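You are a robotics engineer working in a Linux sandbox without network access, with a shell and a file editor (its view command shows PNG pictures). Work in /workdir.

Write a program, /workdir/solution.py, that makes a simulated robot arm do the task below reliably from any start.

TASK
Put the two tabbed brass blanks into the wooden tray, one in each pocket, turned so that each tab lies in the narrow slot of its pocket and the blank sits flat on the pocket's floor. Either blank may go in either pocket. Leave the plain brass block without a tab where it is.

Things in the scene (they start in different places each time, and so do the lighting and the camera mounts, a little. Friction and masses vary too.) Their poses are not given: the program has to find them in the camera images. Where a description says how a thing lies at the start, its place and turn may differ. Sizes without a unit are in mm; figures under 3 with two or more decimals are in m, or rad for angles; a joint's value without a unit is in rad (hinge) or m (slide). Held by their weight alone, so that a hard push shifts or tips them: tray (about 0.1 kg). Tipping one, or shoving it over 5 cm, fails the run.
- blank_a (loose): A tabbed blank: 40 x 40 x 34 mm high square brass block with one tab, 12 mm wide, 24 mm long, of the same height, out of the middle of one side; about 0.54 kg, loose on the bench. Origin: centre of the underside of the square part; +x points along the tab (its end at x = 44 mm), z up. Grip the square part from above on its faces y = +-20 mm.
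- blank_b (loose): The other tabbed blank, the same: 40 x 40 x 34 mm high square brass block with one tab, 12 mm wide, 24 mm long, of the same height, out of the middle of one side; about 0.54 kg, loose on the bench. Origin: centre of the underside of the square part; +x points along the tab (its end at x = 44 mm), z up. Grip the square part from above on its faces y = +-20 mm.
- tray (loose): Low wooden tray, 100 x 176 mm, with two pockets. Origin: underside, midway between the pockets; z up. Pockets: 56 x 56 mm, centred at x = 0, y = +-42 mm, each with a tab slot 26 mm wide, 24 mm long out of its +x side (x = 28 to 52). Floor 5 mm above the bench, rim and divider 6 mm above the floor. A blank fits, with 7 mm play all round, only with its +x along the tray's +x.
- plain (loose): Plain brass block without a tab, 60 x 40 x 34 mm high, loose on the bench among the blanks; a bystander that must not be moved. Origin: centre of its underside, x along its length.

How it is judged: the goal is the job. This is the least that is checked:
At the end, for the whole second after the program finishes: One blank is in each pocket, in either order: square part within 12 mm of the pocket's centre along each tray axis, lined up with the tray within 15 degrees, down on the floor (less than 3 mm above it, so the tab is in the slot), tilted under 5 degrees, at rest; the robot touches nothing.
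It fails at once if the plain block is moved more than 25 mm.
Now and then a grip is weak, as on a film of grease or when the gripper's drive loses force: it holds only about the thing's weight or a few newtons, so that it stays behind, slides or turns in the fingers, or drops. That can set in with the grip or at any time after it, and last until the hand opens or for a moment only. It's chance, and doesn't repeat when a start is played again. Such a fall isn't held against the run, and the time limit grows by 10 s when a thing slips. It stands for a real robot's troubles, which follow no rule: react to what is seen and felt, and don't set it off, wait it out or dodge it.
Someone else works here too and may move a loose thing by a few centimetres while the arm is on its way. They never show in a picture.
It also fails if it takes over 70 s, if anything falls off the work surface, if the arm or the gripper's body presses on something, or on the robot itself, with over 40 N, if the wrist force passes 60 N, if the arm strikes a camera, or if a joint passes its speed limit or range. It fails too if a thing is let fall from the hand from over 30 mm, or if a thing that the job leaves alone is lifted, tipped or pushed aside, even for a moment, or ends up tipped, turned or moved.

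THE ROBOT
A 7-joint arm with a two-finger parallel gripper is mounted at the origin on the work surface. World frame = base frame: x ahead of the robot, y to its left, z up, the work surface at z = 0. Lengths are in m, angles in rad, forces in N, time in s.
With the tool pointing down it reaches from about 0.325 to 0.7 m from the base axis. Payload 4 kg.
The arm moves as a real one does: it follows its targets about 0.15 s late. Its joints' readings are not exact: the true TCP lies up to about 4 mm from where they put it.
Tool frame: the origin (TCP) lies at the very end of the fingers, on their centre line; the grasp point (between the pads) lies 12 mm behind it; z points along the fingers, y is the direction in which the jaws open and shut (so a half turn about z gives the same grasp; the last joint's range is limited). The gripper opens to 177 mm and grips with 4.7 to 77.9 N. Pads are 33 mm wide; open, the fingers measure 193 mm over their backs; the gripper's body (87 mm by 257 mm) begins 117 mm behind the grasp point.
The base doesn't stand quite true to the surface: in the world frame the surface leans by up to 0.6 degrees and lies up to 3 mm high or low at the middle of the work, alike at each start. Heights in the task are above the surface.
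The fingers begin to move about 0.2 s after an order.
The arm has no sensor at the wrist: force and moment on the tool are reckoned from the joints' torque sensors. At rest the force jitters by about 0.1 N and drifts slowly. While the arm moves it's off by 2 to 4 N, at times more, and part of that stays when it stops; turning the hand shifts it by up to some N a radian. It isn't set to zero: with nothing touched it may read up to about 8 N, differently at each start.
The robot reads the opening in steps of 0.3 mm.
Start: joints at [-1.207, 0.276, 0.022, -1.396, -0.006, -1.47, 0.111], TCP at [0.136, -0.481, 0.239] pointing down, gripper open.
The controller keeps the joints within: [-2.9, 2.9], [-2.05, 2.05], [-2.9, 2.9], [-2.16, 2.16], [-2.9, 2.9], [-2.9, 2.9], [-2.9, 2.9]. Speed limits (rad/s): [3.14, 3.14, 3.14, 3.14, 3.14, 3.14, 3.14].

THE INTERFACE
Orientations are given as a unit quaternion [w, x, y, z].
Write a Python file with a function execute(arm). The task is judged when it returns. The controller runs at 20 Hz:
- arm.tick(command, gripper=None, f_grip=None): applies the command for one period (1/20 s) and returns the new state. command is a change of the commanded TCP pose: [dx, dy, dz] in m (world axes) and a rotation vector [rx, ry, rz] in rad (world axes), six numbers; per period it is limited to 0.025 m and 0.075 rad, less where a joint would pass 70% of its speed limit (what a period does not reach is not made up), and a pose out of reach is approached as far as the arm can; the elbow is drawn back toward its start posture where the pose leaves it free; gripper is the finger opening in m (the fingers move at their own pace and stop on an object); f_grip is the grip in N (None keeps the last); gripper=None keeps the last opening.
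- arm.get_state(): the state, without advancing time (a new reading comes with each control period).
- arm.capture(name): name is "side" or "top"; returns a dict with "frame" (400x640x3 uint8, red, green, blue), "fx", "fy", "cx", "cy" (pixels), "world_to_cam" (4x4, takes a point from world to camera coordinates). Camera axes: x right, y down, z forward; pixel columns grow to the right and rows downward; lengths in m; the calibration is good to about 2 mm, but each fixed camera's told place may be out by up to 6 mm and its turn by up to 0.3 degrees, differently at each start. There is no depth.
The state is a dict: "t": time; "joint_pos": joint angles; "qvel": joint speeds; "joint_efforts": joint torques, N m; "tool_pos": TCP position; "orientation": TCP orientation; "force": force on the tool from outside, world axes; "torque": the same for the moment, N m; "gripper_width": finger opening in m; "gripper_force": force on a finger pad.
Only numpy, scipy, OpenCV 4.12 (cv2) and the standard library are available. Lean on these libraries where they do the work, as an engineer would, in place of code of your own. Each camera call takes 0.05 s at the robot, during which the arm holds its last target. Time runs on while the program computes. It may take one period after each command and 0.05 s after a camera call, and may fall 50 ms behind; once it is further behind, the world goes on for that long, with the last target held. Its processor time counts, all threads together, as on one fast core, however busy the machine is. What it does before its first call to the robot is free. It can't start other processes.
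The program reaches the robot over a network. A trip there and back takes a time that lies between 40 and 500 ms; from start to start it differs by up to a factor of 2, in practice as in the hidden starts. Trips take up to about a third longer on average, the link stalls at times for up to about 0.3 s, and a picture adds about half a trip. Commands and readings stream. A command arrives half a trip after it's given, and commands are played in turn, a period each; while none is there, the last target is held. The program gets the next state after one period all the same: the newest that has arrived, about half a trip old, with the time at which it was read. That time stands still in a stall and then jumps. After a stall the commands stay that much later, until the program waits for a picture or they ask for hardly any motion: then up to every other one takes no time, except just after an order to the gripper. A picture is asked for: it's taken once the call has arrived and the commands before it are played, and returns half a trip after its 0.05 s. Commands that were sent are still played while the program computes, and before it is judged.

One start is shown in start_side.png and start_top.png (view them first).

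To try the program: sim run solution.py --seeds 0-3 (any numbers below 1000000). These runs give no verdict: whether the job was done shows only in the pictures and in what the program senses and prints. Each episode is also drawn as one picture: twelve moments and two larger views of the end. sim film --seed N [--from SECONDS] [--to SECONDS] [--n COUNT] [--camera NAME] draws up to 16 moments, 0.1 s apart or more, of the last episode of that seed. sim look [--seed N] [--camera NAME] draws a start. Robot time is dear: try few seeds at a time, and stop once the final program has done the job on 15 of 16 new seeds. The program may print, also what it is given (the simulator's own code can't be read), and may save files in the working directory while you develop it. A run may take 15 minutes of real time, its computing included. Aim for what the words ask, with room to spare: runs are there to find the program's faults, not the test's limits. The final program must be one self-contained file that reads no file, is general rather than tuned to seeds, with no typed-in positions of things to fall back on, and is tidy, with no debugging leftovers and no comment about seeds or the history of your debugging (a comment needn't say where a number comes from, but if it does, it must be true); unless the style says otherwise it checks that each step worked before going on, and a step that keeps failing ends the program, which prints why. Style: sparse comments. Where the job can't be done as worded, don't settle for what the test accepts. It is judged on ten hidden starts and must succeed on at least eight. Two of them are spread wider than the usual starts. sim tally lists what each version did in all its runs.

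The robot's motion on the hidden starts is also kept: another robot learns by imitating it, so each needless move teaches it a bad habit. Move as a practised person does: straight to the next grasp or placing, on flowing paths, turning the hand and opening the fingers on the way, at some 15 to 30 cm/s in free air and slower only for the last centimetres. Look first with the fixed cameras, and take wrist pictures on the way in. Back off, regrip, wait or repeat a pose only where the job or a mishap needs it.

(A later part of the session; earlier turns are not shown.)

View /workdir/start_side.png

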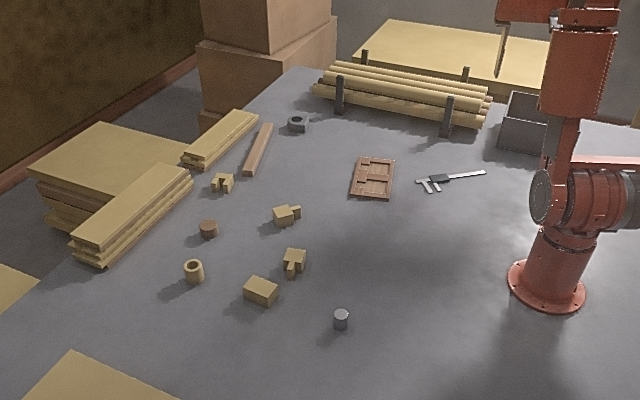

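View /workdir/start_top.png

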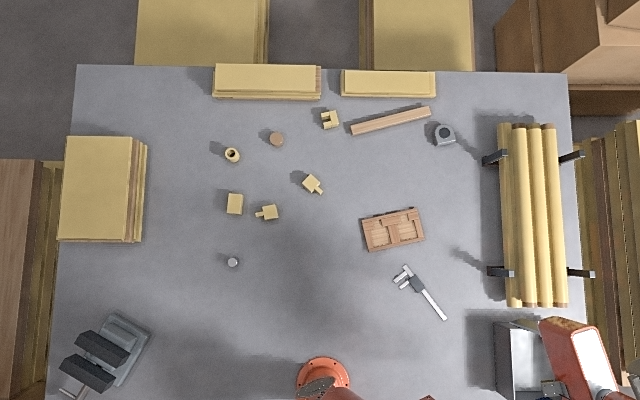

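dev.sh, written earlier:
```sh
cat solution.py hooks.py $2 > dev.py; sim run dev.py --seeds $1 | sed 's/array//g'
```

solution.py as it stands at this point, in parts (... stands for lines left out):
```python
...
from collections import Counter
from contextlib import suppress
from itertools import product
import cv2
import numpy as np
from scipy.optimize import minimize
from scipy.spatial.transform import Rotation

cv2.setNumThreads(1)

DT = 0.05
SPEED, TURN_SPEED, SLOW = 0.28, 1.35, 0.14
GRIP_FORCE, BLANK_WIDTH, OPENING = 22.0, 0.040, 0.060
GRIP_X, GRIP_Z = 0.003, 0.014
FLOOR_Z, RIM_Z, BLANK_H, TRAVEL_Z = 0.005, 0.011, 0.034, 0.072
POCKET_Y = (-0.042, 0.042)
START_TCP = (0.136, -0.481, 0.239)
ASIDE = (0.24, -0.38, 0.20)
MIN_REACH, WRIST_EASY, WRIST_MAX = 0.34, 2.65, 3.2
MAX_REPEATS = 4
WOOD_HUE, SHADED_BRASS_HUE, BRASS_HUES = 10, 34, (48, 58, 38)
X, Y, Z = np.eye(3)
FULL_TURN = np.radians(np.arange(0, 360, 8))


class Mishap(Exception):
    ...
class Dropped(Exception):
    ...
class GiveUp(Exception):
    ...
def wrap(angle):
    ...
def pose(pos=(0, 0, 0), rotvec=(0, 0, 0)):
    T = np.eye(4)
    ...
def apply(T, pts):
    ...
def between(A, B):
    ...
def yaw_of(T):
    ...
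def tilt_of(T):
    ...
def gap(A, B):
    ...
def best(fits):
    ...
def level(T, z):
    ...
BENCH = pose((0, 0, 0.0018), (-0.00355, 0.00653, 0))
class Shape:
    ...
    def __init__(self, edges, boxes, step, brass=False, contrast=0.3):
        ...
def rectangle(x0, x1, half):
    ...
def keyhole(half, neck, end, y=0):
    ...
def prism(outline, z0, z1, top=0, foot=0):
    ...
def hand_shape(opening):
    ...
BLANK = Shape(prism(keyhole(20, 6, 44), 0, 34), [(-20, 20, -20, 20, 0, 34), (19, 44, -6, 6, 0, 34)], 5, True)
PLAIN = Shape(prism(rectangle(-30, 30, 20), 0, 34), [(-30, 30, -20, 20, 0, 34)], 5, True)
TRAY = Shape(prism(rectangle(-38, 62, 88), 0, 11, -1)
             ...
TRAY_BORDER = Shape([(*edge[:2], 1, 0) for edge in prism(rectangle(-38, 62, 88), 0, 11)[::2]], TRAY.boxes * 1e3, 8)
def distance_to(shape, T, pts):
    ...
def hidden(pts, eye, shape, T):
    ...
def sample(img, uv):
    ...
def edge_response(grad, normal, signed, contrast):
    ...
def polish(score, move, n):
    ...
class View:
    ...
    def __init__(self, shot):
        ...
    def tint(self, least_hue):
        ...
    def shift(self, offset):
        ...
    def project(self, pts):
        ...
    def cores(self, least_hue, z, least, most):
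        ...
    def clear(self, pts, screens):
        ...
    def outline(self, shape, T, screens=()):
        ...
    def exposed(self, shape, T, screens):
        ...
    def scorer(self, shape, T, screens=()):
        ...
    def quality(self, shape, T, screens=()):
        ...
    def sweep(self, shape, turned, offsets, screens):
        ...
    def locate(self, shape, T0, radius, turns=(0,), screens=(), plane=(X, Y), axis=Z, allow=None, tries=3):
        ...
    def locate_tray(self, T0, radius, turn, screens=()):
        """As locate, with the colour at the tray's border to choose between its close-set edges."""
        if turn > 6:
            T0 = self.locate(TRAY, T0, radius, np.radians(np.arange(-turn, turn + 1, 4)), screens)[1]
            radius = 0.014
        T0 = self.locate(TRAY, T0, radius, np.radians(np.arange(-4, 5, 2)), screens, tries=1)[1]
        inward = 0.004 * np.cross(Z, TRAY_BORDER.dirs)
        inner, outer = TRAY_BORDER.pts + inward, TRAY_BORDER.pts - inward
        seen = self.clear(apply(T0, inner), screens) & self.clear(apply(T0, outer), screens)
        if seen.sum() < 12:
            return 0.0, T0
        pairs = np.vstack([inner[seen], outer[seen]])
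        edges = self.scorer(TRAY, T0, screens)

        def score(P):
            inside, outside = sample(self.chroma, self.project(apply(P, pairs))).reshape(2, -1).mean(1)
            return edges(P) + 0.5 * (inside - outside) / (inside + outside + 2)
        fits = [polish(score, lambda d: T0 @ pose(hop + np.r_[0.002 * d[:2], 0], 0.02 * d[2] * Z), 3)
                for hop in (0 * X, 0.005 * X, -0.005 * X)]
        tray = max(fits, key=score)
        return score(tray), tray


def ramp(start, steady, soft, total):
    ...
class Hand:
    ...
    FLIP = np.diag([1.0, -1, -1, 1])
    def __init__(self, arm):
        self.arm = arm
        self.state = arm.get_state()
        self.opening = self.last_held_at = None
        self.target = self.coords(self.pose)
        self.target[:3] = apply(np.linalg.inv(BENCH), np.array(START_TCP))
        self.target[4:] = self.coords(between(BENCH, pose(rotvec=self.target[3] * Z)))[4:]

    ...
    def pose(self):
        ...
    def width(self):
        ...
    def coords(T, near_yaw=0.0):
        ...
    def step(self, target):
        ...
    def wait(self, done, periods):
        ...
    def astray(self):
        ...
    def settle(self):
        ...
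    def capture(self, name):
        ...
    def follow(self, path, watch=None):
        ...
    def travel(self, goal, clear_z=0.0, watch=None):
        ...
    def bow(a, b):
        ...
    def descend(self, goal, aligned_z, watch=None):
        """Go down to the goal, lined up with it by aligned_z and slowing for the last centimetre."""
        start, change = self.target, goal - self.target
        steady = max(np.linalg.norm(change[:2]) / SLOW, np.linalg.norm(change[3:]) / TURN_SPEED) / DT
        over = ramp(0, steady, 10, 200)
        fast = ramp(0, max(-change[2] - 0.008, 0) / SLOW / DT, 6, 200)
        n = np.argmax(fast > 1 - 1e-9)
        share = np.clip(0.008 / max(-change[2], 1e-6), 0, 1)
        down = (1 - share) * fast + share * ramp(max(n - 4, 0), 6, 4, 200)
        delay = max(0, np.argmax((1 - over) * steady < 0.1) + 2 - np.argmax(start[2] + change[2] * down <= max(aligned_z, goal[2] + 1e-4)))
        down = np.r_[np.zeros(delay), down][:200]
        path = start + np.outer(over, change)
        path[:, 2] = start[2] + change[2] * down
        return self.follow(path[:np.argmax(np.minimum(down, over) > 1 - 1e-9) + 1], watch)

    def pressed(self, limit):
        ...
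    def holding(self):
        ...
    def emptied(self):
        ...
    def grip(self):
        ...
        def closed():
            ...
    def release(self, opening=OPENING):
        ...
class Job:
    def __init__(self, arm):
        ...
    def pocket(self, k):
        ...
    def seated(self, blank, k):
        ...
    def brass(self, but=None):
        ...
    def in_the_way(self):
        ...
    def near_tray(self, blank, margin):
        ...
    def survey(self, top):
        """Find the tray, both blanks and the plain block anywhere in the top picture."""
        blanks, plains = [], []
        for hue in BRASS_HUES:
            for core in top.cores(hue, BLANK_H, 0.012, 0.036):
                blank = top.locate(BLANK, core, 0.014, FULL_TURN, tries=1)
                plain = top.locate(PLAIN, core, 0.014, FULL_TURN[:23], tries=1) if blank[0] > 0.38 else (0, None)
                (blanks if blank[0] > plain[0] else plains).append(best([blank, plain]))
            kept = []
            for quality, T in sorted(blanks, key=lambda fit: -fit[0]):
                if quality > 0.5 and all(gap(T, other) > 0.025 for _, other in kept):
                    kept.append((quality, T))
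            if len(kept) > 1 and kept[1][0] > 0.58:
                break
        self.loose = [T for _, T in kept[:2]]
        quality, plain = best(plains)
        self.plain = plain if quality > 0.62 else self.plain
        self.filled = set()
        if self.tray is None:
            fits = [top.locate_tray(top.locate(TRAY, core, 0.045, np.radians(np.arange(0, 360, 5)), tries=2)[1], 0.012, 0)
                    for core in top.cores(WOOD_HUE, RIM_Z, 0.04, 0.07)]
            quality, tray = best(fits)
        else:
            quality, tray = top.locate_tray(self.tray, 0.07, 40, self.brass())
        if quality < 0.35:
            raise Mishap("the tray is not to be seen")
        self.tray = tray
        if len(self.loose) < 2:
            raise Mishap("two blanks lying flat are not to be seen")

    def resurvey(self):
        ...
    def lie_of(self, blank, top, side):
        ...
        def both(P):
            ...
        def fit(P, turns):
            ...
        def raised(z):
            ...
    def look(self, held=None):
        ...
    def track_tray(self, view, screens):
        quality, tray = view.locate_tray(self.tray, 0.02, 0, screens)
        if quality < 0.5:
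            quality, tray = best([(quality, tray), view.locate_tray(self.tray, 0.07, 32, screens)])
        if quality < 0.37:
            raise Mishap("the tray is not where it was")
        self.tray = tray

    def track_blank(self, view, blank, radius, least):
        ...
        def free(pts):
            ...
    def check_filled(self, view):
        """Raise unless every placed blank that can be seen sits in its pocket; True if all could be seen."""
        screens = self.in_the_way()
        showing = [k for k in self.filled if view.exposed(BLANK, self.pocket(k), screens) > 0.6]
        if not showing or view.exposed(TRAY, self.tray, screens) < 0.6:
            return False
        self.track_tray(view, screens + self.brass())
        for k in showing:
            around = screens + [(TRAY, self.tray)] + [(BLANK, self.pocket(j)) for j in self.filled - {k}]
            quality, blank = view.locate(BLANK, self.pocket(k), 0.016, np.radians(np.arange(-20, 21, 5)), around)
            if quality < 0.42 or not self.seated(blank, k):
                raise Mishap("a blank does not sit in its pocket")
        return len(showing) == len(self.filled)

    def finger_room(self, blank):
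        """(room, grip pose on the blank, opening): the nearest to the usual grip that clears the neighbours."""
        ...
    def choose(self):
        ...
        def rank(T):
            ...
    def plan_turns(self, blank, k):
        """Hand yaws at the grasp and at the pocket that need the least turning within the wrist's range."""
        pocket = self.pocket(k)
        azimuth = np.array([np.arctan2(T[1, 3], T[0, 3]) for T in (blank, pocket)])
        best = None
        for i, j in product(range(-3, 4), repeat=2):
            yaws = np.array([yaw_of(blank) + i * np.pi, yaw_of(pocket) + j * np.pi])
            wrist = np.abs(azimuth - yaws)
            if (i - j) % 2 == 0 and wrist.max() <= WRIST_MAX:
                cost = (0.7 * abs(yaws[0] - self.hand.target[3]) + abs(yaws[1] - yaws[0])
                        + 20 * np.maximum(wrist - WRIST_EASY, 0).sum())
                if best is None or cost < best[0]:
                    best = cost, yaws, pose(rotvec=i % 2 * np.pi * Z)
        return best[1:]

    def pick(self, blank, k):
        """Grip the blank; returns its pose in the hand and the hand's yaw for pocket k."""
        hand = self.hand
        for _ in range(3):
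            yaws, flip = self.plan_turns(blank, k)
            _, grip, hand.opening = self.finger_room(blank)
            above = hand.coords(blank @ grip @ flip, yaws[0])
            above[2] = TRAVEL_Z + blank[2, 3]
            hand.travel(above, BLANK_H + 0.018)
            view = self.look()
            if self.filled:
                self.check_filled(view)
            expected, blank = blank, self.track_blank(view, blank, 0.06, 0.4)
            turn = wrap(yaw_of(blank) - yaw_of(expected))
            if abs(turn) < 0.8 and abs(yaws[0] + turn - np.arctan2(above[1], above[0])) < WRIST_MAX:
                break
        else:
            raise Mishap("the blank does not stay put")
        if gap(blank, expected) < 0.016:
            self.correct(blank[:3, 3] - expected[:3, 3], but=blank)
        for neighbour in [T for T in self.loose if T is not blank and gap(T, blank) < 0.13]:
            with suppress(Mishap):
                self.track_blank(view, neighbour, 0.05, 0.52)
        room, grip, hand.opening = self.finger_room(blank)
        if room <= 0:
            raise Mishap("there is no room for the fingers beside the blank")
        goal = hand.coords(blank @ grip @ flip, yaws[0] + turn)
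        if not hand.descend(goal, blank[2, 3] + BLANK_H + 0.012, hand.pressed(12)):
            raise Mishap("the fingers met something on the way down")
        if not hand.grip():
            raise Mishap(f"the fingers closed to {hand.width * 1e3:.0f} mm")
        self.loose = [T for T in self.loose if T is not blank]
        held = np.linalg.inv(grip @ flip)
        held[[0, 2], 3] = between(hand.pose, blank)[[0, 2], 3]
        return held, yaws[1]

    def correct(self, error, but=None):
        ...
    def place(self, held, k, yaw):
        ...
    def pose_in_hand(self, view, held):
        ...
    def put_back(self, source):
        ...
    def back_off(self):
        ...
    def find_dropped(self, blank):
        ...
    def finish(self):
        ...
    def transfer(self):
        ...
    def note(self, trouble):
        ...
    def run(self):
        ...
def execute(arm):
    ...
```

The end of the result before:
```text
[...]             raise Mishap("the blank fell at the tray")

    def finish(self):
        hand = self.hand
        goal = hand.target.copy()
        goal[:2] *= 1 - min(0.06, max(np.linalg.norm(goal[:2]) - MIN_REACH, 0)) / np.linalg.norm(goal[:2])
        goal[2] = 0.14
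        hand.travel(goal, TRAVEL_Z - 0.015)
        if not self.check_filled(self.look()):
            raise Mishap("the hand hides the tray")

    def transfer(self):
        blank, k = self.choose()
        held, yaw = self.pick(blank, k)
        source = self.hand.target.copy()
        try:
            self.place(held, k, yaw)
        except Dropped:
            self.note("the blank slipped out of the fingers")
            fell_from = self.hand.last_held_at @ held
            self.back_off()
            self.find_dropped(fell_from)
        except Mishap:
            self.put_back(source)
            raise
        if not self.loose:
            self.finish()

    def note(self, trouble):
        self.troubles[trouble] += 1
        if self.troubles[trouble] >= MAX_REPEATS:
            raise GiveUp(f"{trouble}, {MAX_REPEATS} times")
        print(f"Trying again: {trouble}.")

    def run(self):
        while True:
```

```bash
cd /workdir; cat > t11.py <<'E'
import pickle,glob
from solution import *
np.set_printoptions(precision=2,suppress=True,linewidth=150)
v=View(pickle.load(open(sorted(glob.glob('data/g*.pkl'))[0],'rb'))['side']);H=hand_shape(.06)
for z in(.072,.1,.13):
  print(z)
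  for p in[(.6,-.05),(.5,.2),(.6,.3),(.4,.3),(.39,.37),(.33,.42),(.5,.42)]:
    print(p,np.array([v.exposed(BLANK,T,[(H,T@pose((.003,0,z)))]) for T in[pose((*p,0),Z*a) for a in np.radians(np.arange(0,360,20))]]),'%.2f'%(len(v.outline(BLANK,pose((*p,0)))[0])))
E
python3 t11.py
```

```text
0.072
(0.6, -0.05) [0.95 1.   0.92 0.96 1.   1.   1.   1.   1.   0.94 1.   0.93 0.97 0.95 1.   1.   1.   0.94] 90.00
(0.5, 0.2) [0.86 0.86 0.87 0.93 0.97 1.   1.   1.   0.95 0.9  0.85 0.84 0.86 0.85 1.   1.   1.   0.82] 89.00
(0.6, 0.3) [0.87 0.86 0.88 0.89 0.94 0.97 1.   1.   0.97 0.93 0.87 0.84 0.84 0.81 0.92 1.   1.   0.89] 89.00
(0.4, 0.3) [0.86 0.84 0.85 0.91 0.95 1.   1.   0.93 0.93 0.87 0.87 0.84 0.75 0.83 1.   1.   0.93 0.8 ] 90.00
(0.39, 0.37) [0.77 0.82 0.82 0.9  0.91 1.   1.   0.94 0.94 0.87 0.86 0.8  0.76 0.76 1.   1.   0.96 0.77] 89.00
(0.33, 0.42) [0.66 0.56 0.81 0.88 0.89 1.   1.   0.89 0.88 0.83 0.67 0.67 0.72 0.8  1.   1.   0.85 0.71] 86.00
(0.5, 0.42) [0.76 0.82 0.88 0.85 0.93 0.93 1.   1.   0.92 0.89 0.85 0.82 0.79 0.76 0.89 1.   1.   0.82] 89.00
0.1
(0.6, -0.05) [1. 1. 1. 1. 1. 1. 1. 1. 1. 1. 1. 1. 1. 1. 1. 1. 1. 1.] 90.00
(0.5, 0.2) [1. 1. 1. 1. 1. 1. 1. 1. 1. 1. 1. 1. 1. 1. 1. 1. 1. 1.] 89.00
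(0.6, 0.3) [1. 1. 1. 1. 1. 1. 1. 1. 1. 1. 1. 1. 1. 1. 1. 1. 1. 1.] 89.00
(0.4, 0.3) [0.97 1.   1.   0.97 1.   1.   1.   1.   1.   0.95 1.   1.   1.   0.97 1.   1.   1.   0.95] 90.00
(0.39, 0.37) [0.94 0.88 0.91 0.94 1.   1.   1.   1.   0.98 0.92 0.87 0.92 0.97 0.9  1.   1.   1.   0.92] 89.00
(0.33, 0.42) [0.83 0.85 0.87 0.93 1.   1.   1.   1.   0.93 0.89 0.88 0.9  0.88 0.91 1.   1.   0.94 0.88] 86.00
(0.5, 0.42) [0.92 0.93 0.88 0.92 0.99 1.   1.   1.   1.   0.96 0.91 0.88 0.95 0.93 0.96 1.   1.   0.92] 89.00
0.13
(0.6, -0.05) [1. 1. 1. 1. 1. 1. 1. 1. 1. 1. 1. 1. 1. 1. 1. 1. 1. 1.] 90.00
(0.5, 0.2) [1. 1. 1. 1. 1. 1. 1. 1. 1. 1. 1. 1. 1. 1. 1. 1. 1. 1.] 89.00
(0.6, 0.3) [1. 1. 1. 1. 1. 1. 1. 1. 1. 1. 1. 1. 1. 1. 1. 1. 1. 1.] 89.00
(0.4, 0.3) [1. 1. 1. 1. 1. 1. 1. 1. 1. 1. 1. 1. 1. 1. 1. 1. 1. 1.] 90.00
(0.39, 0.37) [1. 1. 1. 1. 1. 1. 1. 1. 1. 1. 1. 1. 1. 1. 1. 1. 1. 1.] 89.00
(0.33, 0.42) [1. 1. 1. 1. 1. 1. 1. 1. 1. 1. 1. 1. 1. 1. 1. 1. 1. 1.] 86.00
(0.5, 0.42) [1. 1. 1. 1. 1. 1. 1. 1. 1. 1. 1. 1. 1. 1. 1. 1. 1. 1.] 89.00
```

```bash
cd /workdir; python3 - <<'E'
s=open('solution.py').read()
def rep(a,b):
    global s
    assert s.count(a)==1,a
    s=s.replace(a,b)
rep('FLOOR_Z, RIM_Z, BLANK_H, TRAVEL_Z = 0.005, 0.011, 0.034, 0.072','FLOOR_Z, RIM_Z, BLANK_H = 0.005, 0.011, 0.034\nTRAVEL_Z, LOOK_Z = 0.072, 0.082')
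rep('above[2] = TRAVEL_Z + blank[2, 3]','above[2] = LOOK_Z + blank[2, 3]')
rep('SPEED, TURN_SPEED, SLOW = 0.28, 1.35, 0.14','SPEED, TURN_SPEED, NEAR_SPEED = 0.28, 1.35, 0.16');s=s.replace('/ SLOW','/ NEAR_SPEED')
a=s.index('        delay = max(0');b=s.index('        path = start + np.outer(over, change)')
s=s[:a]+'''        aligned = np.argmax((1 - over) * steady < 0.1) + 2
        low = np.argmax(start[2] + change[2] * down <= max(aligned_z, goal[2] + 1e-4))
        down = np.r_[np.zeros(max(aligned - low, 0)), down][:len(over)]
'''+s[b:]
a=s.index('            fits = [top.locate_tray(top');b=s.index('        else:\n            quality, tray = top.locate_tray(self')
s=s[:a]+'''            rough = [top.locate(TRAY, core, 0.045, np.radians(np.arange(0, 360, 5)), tries=2)[1]
                     for core in top.cores(WOOD_HUE, RIM_Z, 0.04, 0.07)]
            quality, tray = best(top.locate_tray(T, 0.012, 0) for T in rough)
'''+s[b:]
a=s.index('        best = None\n');b=s.index('    def pick(')
s=s[:a]+'''        plans = []
        for i, j in product(range(-3, 4), repeat=2):
            yaws = np.array([yaw_of(blank) + i * np.pi, yaw_of(pocket) + j * np.pi])
            wrist = np.abs(azimuth - yaws)
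            if (i - j) % 2 == 0 and wrist.max() <= WRIST_MAX:
                cost = (0.7 * abs(yaws[0] - self.hand.target[3]) + abs(yaws[1] - yaws[0])
                        + 20 * np.maximum(wrist - WRIST_EASY, 0).sum())
                plans.append((cost, yaws, pose(rotvec=i % 2 * np.pi * Z)))
        return min(plans, key=lambda plan: plan[0])[1:]

'''+s[b:]
rep('''                raise Mishap("a blank does not sit in its pocket")
''','''                raise Mishap("a blank does not sit in its pocket")
            off = between(self.pocket(k), blank)
            print(f"Pocket {k + 1}: blank seated, {off[0, 3] * 1e3:+.1f} mm along, {off[1, 3] * 1e3:+.1f} mm across, "
                  f"turned {np.degrees(yaw_of(off)):+.1f} degrees.")
''')
rep('MIN_REACH, WRIST_EASY, WRIST_MAX = 0.34, 2.65, 3.2','MIN_REACH = 0.34\nWRIST_EASY, WRIST_MAX = 2.65, 3.2  # past the last joint\'s limit the elbow swings to make up the rest')
rep('''        """As locate, with the colour at the tray's border to choose between its close-set edges."""''','''        """Best (quality, pose) of the tray within radius and turn degrees of T0.
        The colour at its border decides between its close-set edges."""''')
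rep('''        self.target[:3] = apply(np.linalg.inv(BENCH), np.array(START_TCP))
''','''        # The controller's first target is the stated start, a few mm from the first reading.
        self.target[:3] = apply(np.linalg.inv(BENCH), np.array(START_TCP))
''')
open('solution.py','w').write(s)
E
cat > i4.py <<'E'

def pt(self, blank, k):
    p=self.pocket(k);az=np.array([np.arctan2(T[1,3],T[0,3]) for T in (blank,p)]);P=[]
    for i,j in product(range(-3,4),repeat=2):
        y=np.array([yaw_of(blank)+i*np.pi,yaw_of(p)+j*np.pi]);w=np.abs(az-y)
        if (i-j)%2==0 and w.max()<=np.pi: P.append((w.max(),y,pose(rotvec=i%2*np.pi*Z)))
    r=max(P,key=lambda p:p[0]);print('wrist',list(np.round(az-r[1],2)));return r[1:]
Job.plan_turns=pt
E
cat > i5.py <<'E'

_pl=Job.place
def pl(self,h,k,y):
    s=1 if self.filled else -1
    self.tray=self.tray@pose((.025*s,.025,0),Z*.15*s);print('INJECT stale tray');return _pl(self,h,k,y)
Job.place=pl
E
sh dev.sh 0,12 i4.py | grep -v 'hand q\|locate'; sh dev.sh 5 i5.py | grep -v 'hand q\|look \|blank q'
```

```text
seed 0: ran (28.07 s, 0.86 s of it while the program computed)
  peaks (forces smoothed over 0.04 s; joint_speed as a share of its limit): {'wrist_N': 7.79, 'joint_speed': 0.48}
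  printed:
      0.1 survey [928ms] [([ 529.3,  210.7, -118.4]), ([428.3, 198.8, 172.1]), ([ 499.2, -307.1,  -28. ])]
    wrist [np.float64(0.57), np.float64(3.01)]
      4.4 look [76ms] lag [-0.1 -1.2 -0.4 -0.7]
      5.8 grip [18ms] w=40.1 f=22.0 err [-2.5 -0.5 -1.3  6.2]
      9.9 look [80ms] lag [-0.7 -0.7 -0.4 -1.2]
     11.5 release [16ms] F=[  3. -10.  -5.] err [ 0.2 -1.   0.   0.3]
    wrist [np.float64(-0.69), np.float64(-3.13)]
     16.4 look [101ms] lag [ 0.1 -0.8 -0.   1.3]
    Pocket 1: blank seated, -2.0 mm along, -0.2 mm across, turned +0.1 degrees.
     17.8 grip [20ms] w=39.8 f=22.0 err [-2.   0.6 -1.2  1.4]
     20.9 look [83ms] lag [-1.2 -1.1  0.4 -3.2]
     22.4 release [13ms] F=[ 3.9 -8.7 -2.3] err [ 0.5 -0.8  0.1  0.7]
     23.8 look [85ms] lag [ 0.3 -0.6 -1.2 -0. ]
    Pocket 1: blank seated, -1.8 mm along, -0.0 mm across, turned +0.8 degrees.
    Pocket 2: blank seated, -2.1 mm along, +1.8 mm across, turned +0.7 degrees.
    Both blanks sit in their pockets.
    END t=23.8
     26.5 survey [846ms] [([ 517.4, -269.2,  -27.4]), ([ 476.1, -345.7,  -28.2]), ([ 499.2, -307.1,  -27.5])]
    TOP [([-2.4,  0.9,  0.1]), ([-3.7, -1.6, -0.7])]
     26.5 lie_of [123ms] [-2.8 43.5  5.   0.8  0.   0. ]
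     26.5 lie_of [115ms] [ -2.9 -42.7   5.    1.8   0.    0. ]
    filled {0, 1}
    log r374967113
seed 12: ran (24.64 s, 0.71 s of it while the program computed)
  peaks (forces smoothed over 0.04 s; joint_speed as a share of its limit): {'wrist_N': 7.99, 'joint_speed': 0.46}
  printed:
      0.1 survey [780ms] [([561.1,  12.7, 160.2]), ([471.4, 204.5, -61.2]), ([ 479. , -108.2,  -18.7])]
    wrist [np.float64(0.37), np.float64(-3.12)]
      4.0 look [73ms] lag [-0.6 -4.2 -0.4 -5.5]
      5.5 grip [20ms] w=39.8 f=22.0 err [-1.3 -0.8 -1.2  3.9]
      9.3 look [74ms] lag [-0.8 -0.7 -0.4 -1.9]
     10.9 release [19ms] F=[ 2.9  3.4 -0.9] err [ 0.8 -0.5 -0.1  0.8]
    wrist [np.float64(-1.66), np.float64(-2.96)]
     13.7 look [78ms] lag [-0.3  0.  -0.4 -1. ]
     15.0 grip [18ms] w=39.8 f=22.0 err [-1.1 -0.8 -1.1  2.6]
     17.5 look [87ms] lag [-1.3 -0.1 -0.3  0.6]
     18.9 release [17ms] F=[2.6 3.4 0.4] err [ 0.7 -0.5 -0.   0.6]
     20.2 look [73ms] lag [-1.3  0.9 -2.   3.2]
    Pocket 1: blank seated, -0.0 mm along, +0.8 mm across, turned -1.4 degrees.
    Pocket 2: blank seated, -2.3 mm along, +0.5 mm across, turned +0.5 degrees.
    Both blanks sit in their pockets.
    END t=20.2
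     23.0 survey [902ms] [([494. , -65.7, -18.7]), ([ 469.6, -147.7,  -16.5]), ([ 481.1, -107.7,  -19. ])]
    TOP [([-2. ,  2.2,  0.4]), ([1.7, 1.1, 2.5])]
     23.0 lie_of [100ms] [-2.2 43.6  5.  -0.2  0.   0. ]
     23.0 lie_of [90ms] [  1.1 -41.5   5.    1.3   0.    0. ]
    filled {0, 1}
    log r366515766
seed 0 drawn, picture: /workdir/pics/film_42_0.png
seed 12 drawn, picture: /workdir/pics/film_42_12.png
2 run
seed 5: ran (25.8 s, 0.71 s of it while the program computed)
  peaks (forces smoothed over 0.04 s; joint_speed as a share of its limit): {'wrist_N': 8.13, 'joint_speed': 0.28}
  printed:
      0.1 survey [910ms] [([415.5, 186.5,  74.8]), ([485.8, 216. , 105.8]), ([ 629.6, -201.2,  -12.1])]
      5.8 grip [23ms] w=39.8 f=22.0 err [-1.7  0.7 -1.2  2.6]
    INJECT stale tray
      8.9 locate_tray [112ms] q=0.54 d=[ 27.3 -14.9   8.8]
     10.7 release [23ms] F=[ 0.1 -4.7  0.4] err [ 0.1 -0.8 -0.4  0.4]
     15.4 grip [26ms] w=39.8 f=22.0 err [-1.5 -0.8 -1.3 -1.4]
    INJECT stale tray
     18.3 locate_tray [172ms] q=0.50 d=[-29.6 -22.3  -9.5]
     20.1 release [16ms] F=[-0.1 -4.1  1.1] err [ 0.4 -0.8 -1.2  1. ]
     21.4 locate_tray [88ms] q=0.44 d=[ 1.6 -2.3  0.5]
     21.4 locate_tray [228ms] q=0.44 d=[ 1.4 -2.2  0.5]
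    Pocket 1: blank seated, +0.7 mm along, +3.3 mm across, turned +1.0 degrees.
    Pocket 2: blank seated, -0.3 mm along, +1.8 mm across, turned -0.2 degrees.
    Both blanks sit in their pockets.
    END t=21.4
     24.2 survey [685ms] [([ 639.8, -159.2,  -13.4]), ([ 623.5, -241.5,  -10.8]), ([ 629.6, -202.3,  -13.4])]
    TOP [([-1.3,  3. ,  0. ]), ([1.9, 3.4, 2.6])]
     24.2 locate_tray [98ms] q=0.46 d=[-0.2  4.8  2.2]
     24.2 lie_of [105ms] [ 0.2 44.   5.  -1.9  0.   0. ]
     24.2 lie_of [110ms] [ -0.1 -38.6   5.    0.3   0.    0. ]
    filled {0, 1}
    log r457691466
seed 5 drawn, picture: /workdir/pics/film_43_5.png
1 run
```

```bash
cd /workdir; python3 - <<'E'
s=open('solution.py').read()
a='''        if quality < 0.5:
            quality, tray = best('''
assert s.count(a)==1
s=s.replace(a,'''        if quality < 0.5 or gap(tray, self.tray) > 0.016 or abs(yaw_of(between(self.tray, tray))) > np.radians(3):
            quality, tray = best(''')
open('solution.py','w').write(s)
E
awk 'length>120' solution.py; python3 -m pyflakes solution.py 2>&1 | head; sim run solution.py --seeds 100-103; sim run solution.py --seeds 104-107
```

```text
seed 100: ran (22.24 s, 0.65 s of it while the program computed)
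  peaks (forces smoothed over 0.04 s; joint_speed as a share of its limit): {'wrist_N': 8.6, 'joint_speed': 0.55}
  printed:
    Pocket 1: blank seated, +1.1 mm along, +0.8 mm across, turned -0.4 degrees.
    Pocket 1: blank seated, +0.5 mm along, +0.8 mm across, turned +0.1 degrees.
    Pocket 2: blank seated, -1.1 mm along, -2.4 mm across, turned -1.0 degrees.
    Both blanks sit in their pockets.
seed 101: ran (23.93 s, 0.61 s of it while the program computed)
  peaks (forces smoothed over 0.04 s; joint_speed as a share of its limit): {'wrist_N': 7.88, 'joint_speed': 0.35}
  printed:
    Pocket 1: blank seated, +0.2 mm along, -0.1 mm across, turned +1.7 degrees.
    Pocket 1: blank seated, -0.2 mm along, -0.1 mm across, turned +1.5 degrees.
    Pocket 2: blank seated, +0.5 mm along, -2.7 mm across, turned +1.8 degrees.
    Both blanks sit in their pockets.
seed 102: ran (23.85 s, 0.53 s of it while the program computed)
  peaks (forces smoothed over 0.04 s; joint_speed as a share of its limit): {'wrist_N': 9.91, 'joint_speed': 0.44}; upsets: ['blank_a was moved 26 mm at 3.0 s']
  printed:
    Pocket 1: blank seated, -1.3 mm along, +1.2 mm across, turned +1.1 degrees.
    Pocket 1: blank seated, -1.3 mm along, +1.0 mm across, turned +0.5 degrees.
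    Pocket 2: blank seated, +0.1 mm along, -0.5 mm across, turned +0.4 degrees.
    Both blanks sit in their pockets.
seed 103: ran (24.0 s, 0.87 s of it while the program computed)
  peaks (forces smoothed over 0.04 s; joint_speed as a share of its limit): {'wrist_N': 9.17, 'joint_speed': 0.42}; upsets: ['blank_a was moved 18 mm at 3.6 s']
  printed:
    Pocket 1: blank seated, -0.1 mm along, +2.1 mm across, turned -1.2 degrees.
    Pocket 2: blank seated, +0.6 mm along, -2.4 mm across, turned +1.1 degrees.
    Both blanks sit in their pockets.
seed 100 drawn, picture: /workdir/pics/film_47_100.png
seed 101 drawn, picture: /workdir/pics/film_47_101.png
seed 102 drawn, picture: /workdir/pics/film_47_102.png
seed 103 drawn, picture: /workdir/pics/film_47_103.png
4 run
seed 104: ran (21.29 s, 0.95 s of it while the program computed)
  peaks (forces smoothed over 0.04 s; joint_speed as a share of its limit): {'wrist_N': 7.35, 'joint_speed': 0.2}
  printed:
    Pocket 1: blank seated, -1.0 mm along, +1.0 mm across, turned +0.2 degrees.
    Pocket 2: blank seated, -0.0 mm along, -0.2 mm across, turned -0.7 degrees.
    Both blanks sit in their pockets.
seed 105: ran (26.73 s, 0.74 s of it while the program computed)
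  peaks (forces smoothed over 0.04 s; joint_speed as a share of its limit): {'wrist_N': 7.84, 'joint_speed': 0.21}; upsets: ['blank_a was moved 29 mm at 11.9 s']
  printed:
    Pocket 1: blank seated, -1.5 mm along, -1.4 mm across, turned +2.1 degrees.
    Trying again: the blank slipped out of the fingers.
    Pocket 1: blank seated, -1.4 mm along, -0.8 mm across, turned +0.4 degrees.
    Pocket 1: blank seated, -2.2 mm along, -1.8 mm across, turned +2.7 degrees.
    Pocket 2: blank seated, -3.0 mm along, +1.5 mm across, turned +1.8 degrees.
    Both blanks sit in their pockets.
seed 106: ran (26.79 s, 0.5 s of it while the program computed)
  peaks (forces smoothed over 0.04 s; joint_speed as a share of its limit): {'wrist_N': 8.08, 'joint_speed': 0.29}
  printed:
    Pocket 1: blank seated, +0.5 mm along, -3.3 mm across, turned -0.7 degrees.
    Trying again: the blank slipped out of the fingers.
    Pocket 1: blank seated, +0.7 mm along, -3.4 mm across, turned -0.2 degrees.
    Pocket 1: blank seated, +1.0 mm along, -2.4 mm across, turned +0.4 degrees.
    Pocket 2: blank seated, -1.2 mm along, -2.0 mm across, turned -1.1 degrees.
    Both blanks sit in their pockets.
seed 107: ran (23.98 s, 0.7 s of it while the program computed)
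  peaks (forces smoothed over 0.04 s; joint_speed as a share of its limit): {'wrist_N': 8.3, 'joint_speed': 0.35}
  printed:
    Pocket 1: blank seated, +0.1 mm along, -1.3 mm across, turned +1.0 degrees.
    Pocket 1: blank seated, +1.0 mm along, -0.2 mm across, turned +4.3 degrees.
    Pocket 2: blank seated, +0.9 mm along, -3.0 mm across, turned -0.2 degrees.
    Both blanks sit in their pockets.
seed 104 drawn, picture: /workdir/pics/film_51_104.png
seed 105 drawn, picture: /workdir/pics/film_51_105.png
seed 106 drawn, picture: /workdir/pics/film_51_106.png
seed 107 drawn, picture: /workdir/pics/film_51_107.png
4 run
```

```bash
cd /workdir; sim run solution.py --seeds 108-111; sim run solution.py --seeds 112-115
```

View /workdir/pics/film_51_105.png

```text
seed 108: ran (25.57 s, 0.79 s of it while the program computed)
  peaks (forces smoothed over 0.04 s; joint_speed as a share of its limit): {'wrist_N': 8.57, 'joint_speed': 0.28}; upsets: ['blank_a was moved 27 mm at 2.7 s']
  printed:
    Pocket 1: blank seated, -1.2 mm along, -2.3 mm across, turned +3.4 degrees.
    Trying again: the blank slipped out of the fingers.
    Pocket 1: blank seated, -1.7 mm along, -3.0 mm across, turned +4.6 degrees.
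    Pocket 1: blank seated, -1.6 mm along, -3.3 mm across, turned +6.2 degrees.
    Pocket 2: blank seated, -2.1 mm along, -0.6 mm across, turned +1.5 degrees.
    Both blanks sit in their pockets.
seed 109: ran (23.58 s, 0.49 s of it while the program computed)
  peaks (forces smoothed over 0.04 s; joint_speed as a share of its limit): {'wrist_N': 9.14, 'joint_speed': 0.49}
  printed:
    Pocket 1: blank seated, +1.9 mm along, -1.7 mm across, turned +1.4 degrees.
    Pocket 1: blank seated, +3.0 mm along, -0.6 mm across, turned +2.3 degrees.
    Pocket 2: blank seated, +2.6 mm along, -0.0 mm across, turned +1.7 degrees.
    Both blanks sit in their pockets.
seed 110: ran (24.32 s, 0.51 s of it while the program computed)
  peaks (forces smoothed over 0.04 s; joint_speed as a share of its limit): {'wrist_N': 8.6, 'joint_speed': 0.36}
  printed:
    Pocket 1: blank seated, -2.0 mm along, -1.9 mm across, turned +1.2 degrees.
    Pocket 1: blank seated, -1.9 mm along, -1.8 mm across, turned +1.5 degrees.
    Pocket 2: blank seated, -1.2 mm along, -2.0 mm across, turned -2.3 degrees.
    Both blanks sit in their pockets.
seed 111: ran (24.18 s, 0.49 s of it while the program computed)
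  peaks (forces smoothed over 0.04 s; joint_speed as a share of its limit): {'wrist_N': 8.7, 'joint_speed': 0.3}
  printed:
    Pocket 1: blank seated, -1.6 mm along, -0.6 mm across, turned +1.6 degrees.
    Pocket 1: blank seated, -2.2 mm along, -0.2 mm across, turned +2.2 degrees.
    Pocket 2: blank seated, +1.2 mm along, -3.9 mm across, turned +1.4 degrees.
    Both blanks sit in their pockets.
seed 108 drawn, picture: /workdir/pics/film_55_108.png
seed 109 drawn, picture: /workdir/pics/film_55_109.png
seed 110 drawn, picture: /workdir/pics/film_55_110.png
seed 111 drawn, picture: /workdir/pics/film_55_111.png
4 run
seed 112: ran (39.73 s, 1.33 s of it while the program computed)
  peaks (forces smoothed over 0.04 s; joint_speed as a share of its limit): {'wrist_N': 7.57, 'joint_speed': 0.42}
  printed:
    Trying again: a blank does not sit in its pocket.
    Trying again: a blank does not sit in its pocket.
    Trying again: a blank does not sit in its pocket.
    Stopped: a blank does not sit in its pocket, 4 times.
seed 113: ran (26.02 s, 0.38 s of it while the program computed)
  peaks (forces smoothed over 0.04 s; joint_speed as a share of its limit): {'wrist_N': 9.18, 'joint_speed': 0.2}
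  printed:
    Trying again: the blank slipped out of the fingers.
    Pocket 1: blank seated, -0.6 mm along, -1.7 mm across, turned -2.9 degrees.
    Pocket 1: blank seated, +2.8 mm along, -2.0 mm across, turned -0.9 degrees.
    Pocket 2: blank seated, +2.6 mm along, -4.3 mm across, turned +3.9 degrees.
    Both blanks sit in their pockets.
seed 114: ran (22.04 s, 0.37 s of it while the program computed)
  peaks (forces smoothed over 0.04 s; joint_speed as a share of its limit): {'wrist_N': 8.35, 'joint_speed': 0.53}
  printed:
    Pocket 1: blank seated, -0.9 mm along, -2.0 mm across, turned +1.1 degrees.
    Pocket 2: blank seated, +4.9 mm along, -0.0 mm across, turned +0.1 degrees.
    Both blanks sit in their pockets.
seed 115: ran (20.55 s, 0.66 s of it while the program computed)
  peaks (forces smoothed over 0.04 s; joint_speed as a share of its limit): {'wrist_N': 8.38, 'joint_speed': 0.25}
  printed:
    Pocket 1: blank seated, +1.1 mm along, +0.2 mm across, turned +0.9 degrees.
    Pocket 1: blank seated, +0.1 mm along, -0.3 mm across, turned +2.6 degrees.
    Pocket 2: blank seated, +1.1 mm along, -0.2 mm across, turned +0.7 degrees.
    Both blanks sit in their pockets.
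seed 112 drawn, picture: /workdir/pics/film_59_112.png
seed 113 drawn, picture: /workdir/pics/film_59_113.png
seed 114 drawn, picture: /workdir/pics/film_59_114.png
seed 115 drawn, picture: /workdir/pics/film_59_115.png
4 run
```

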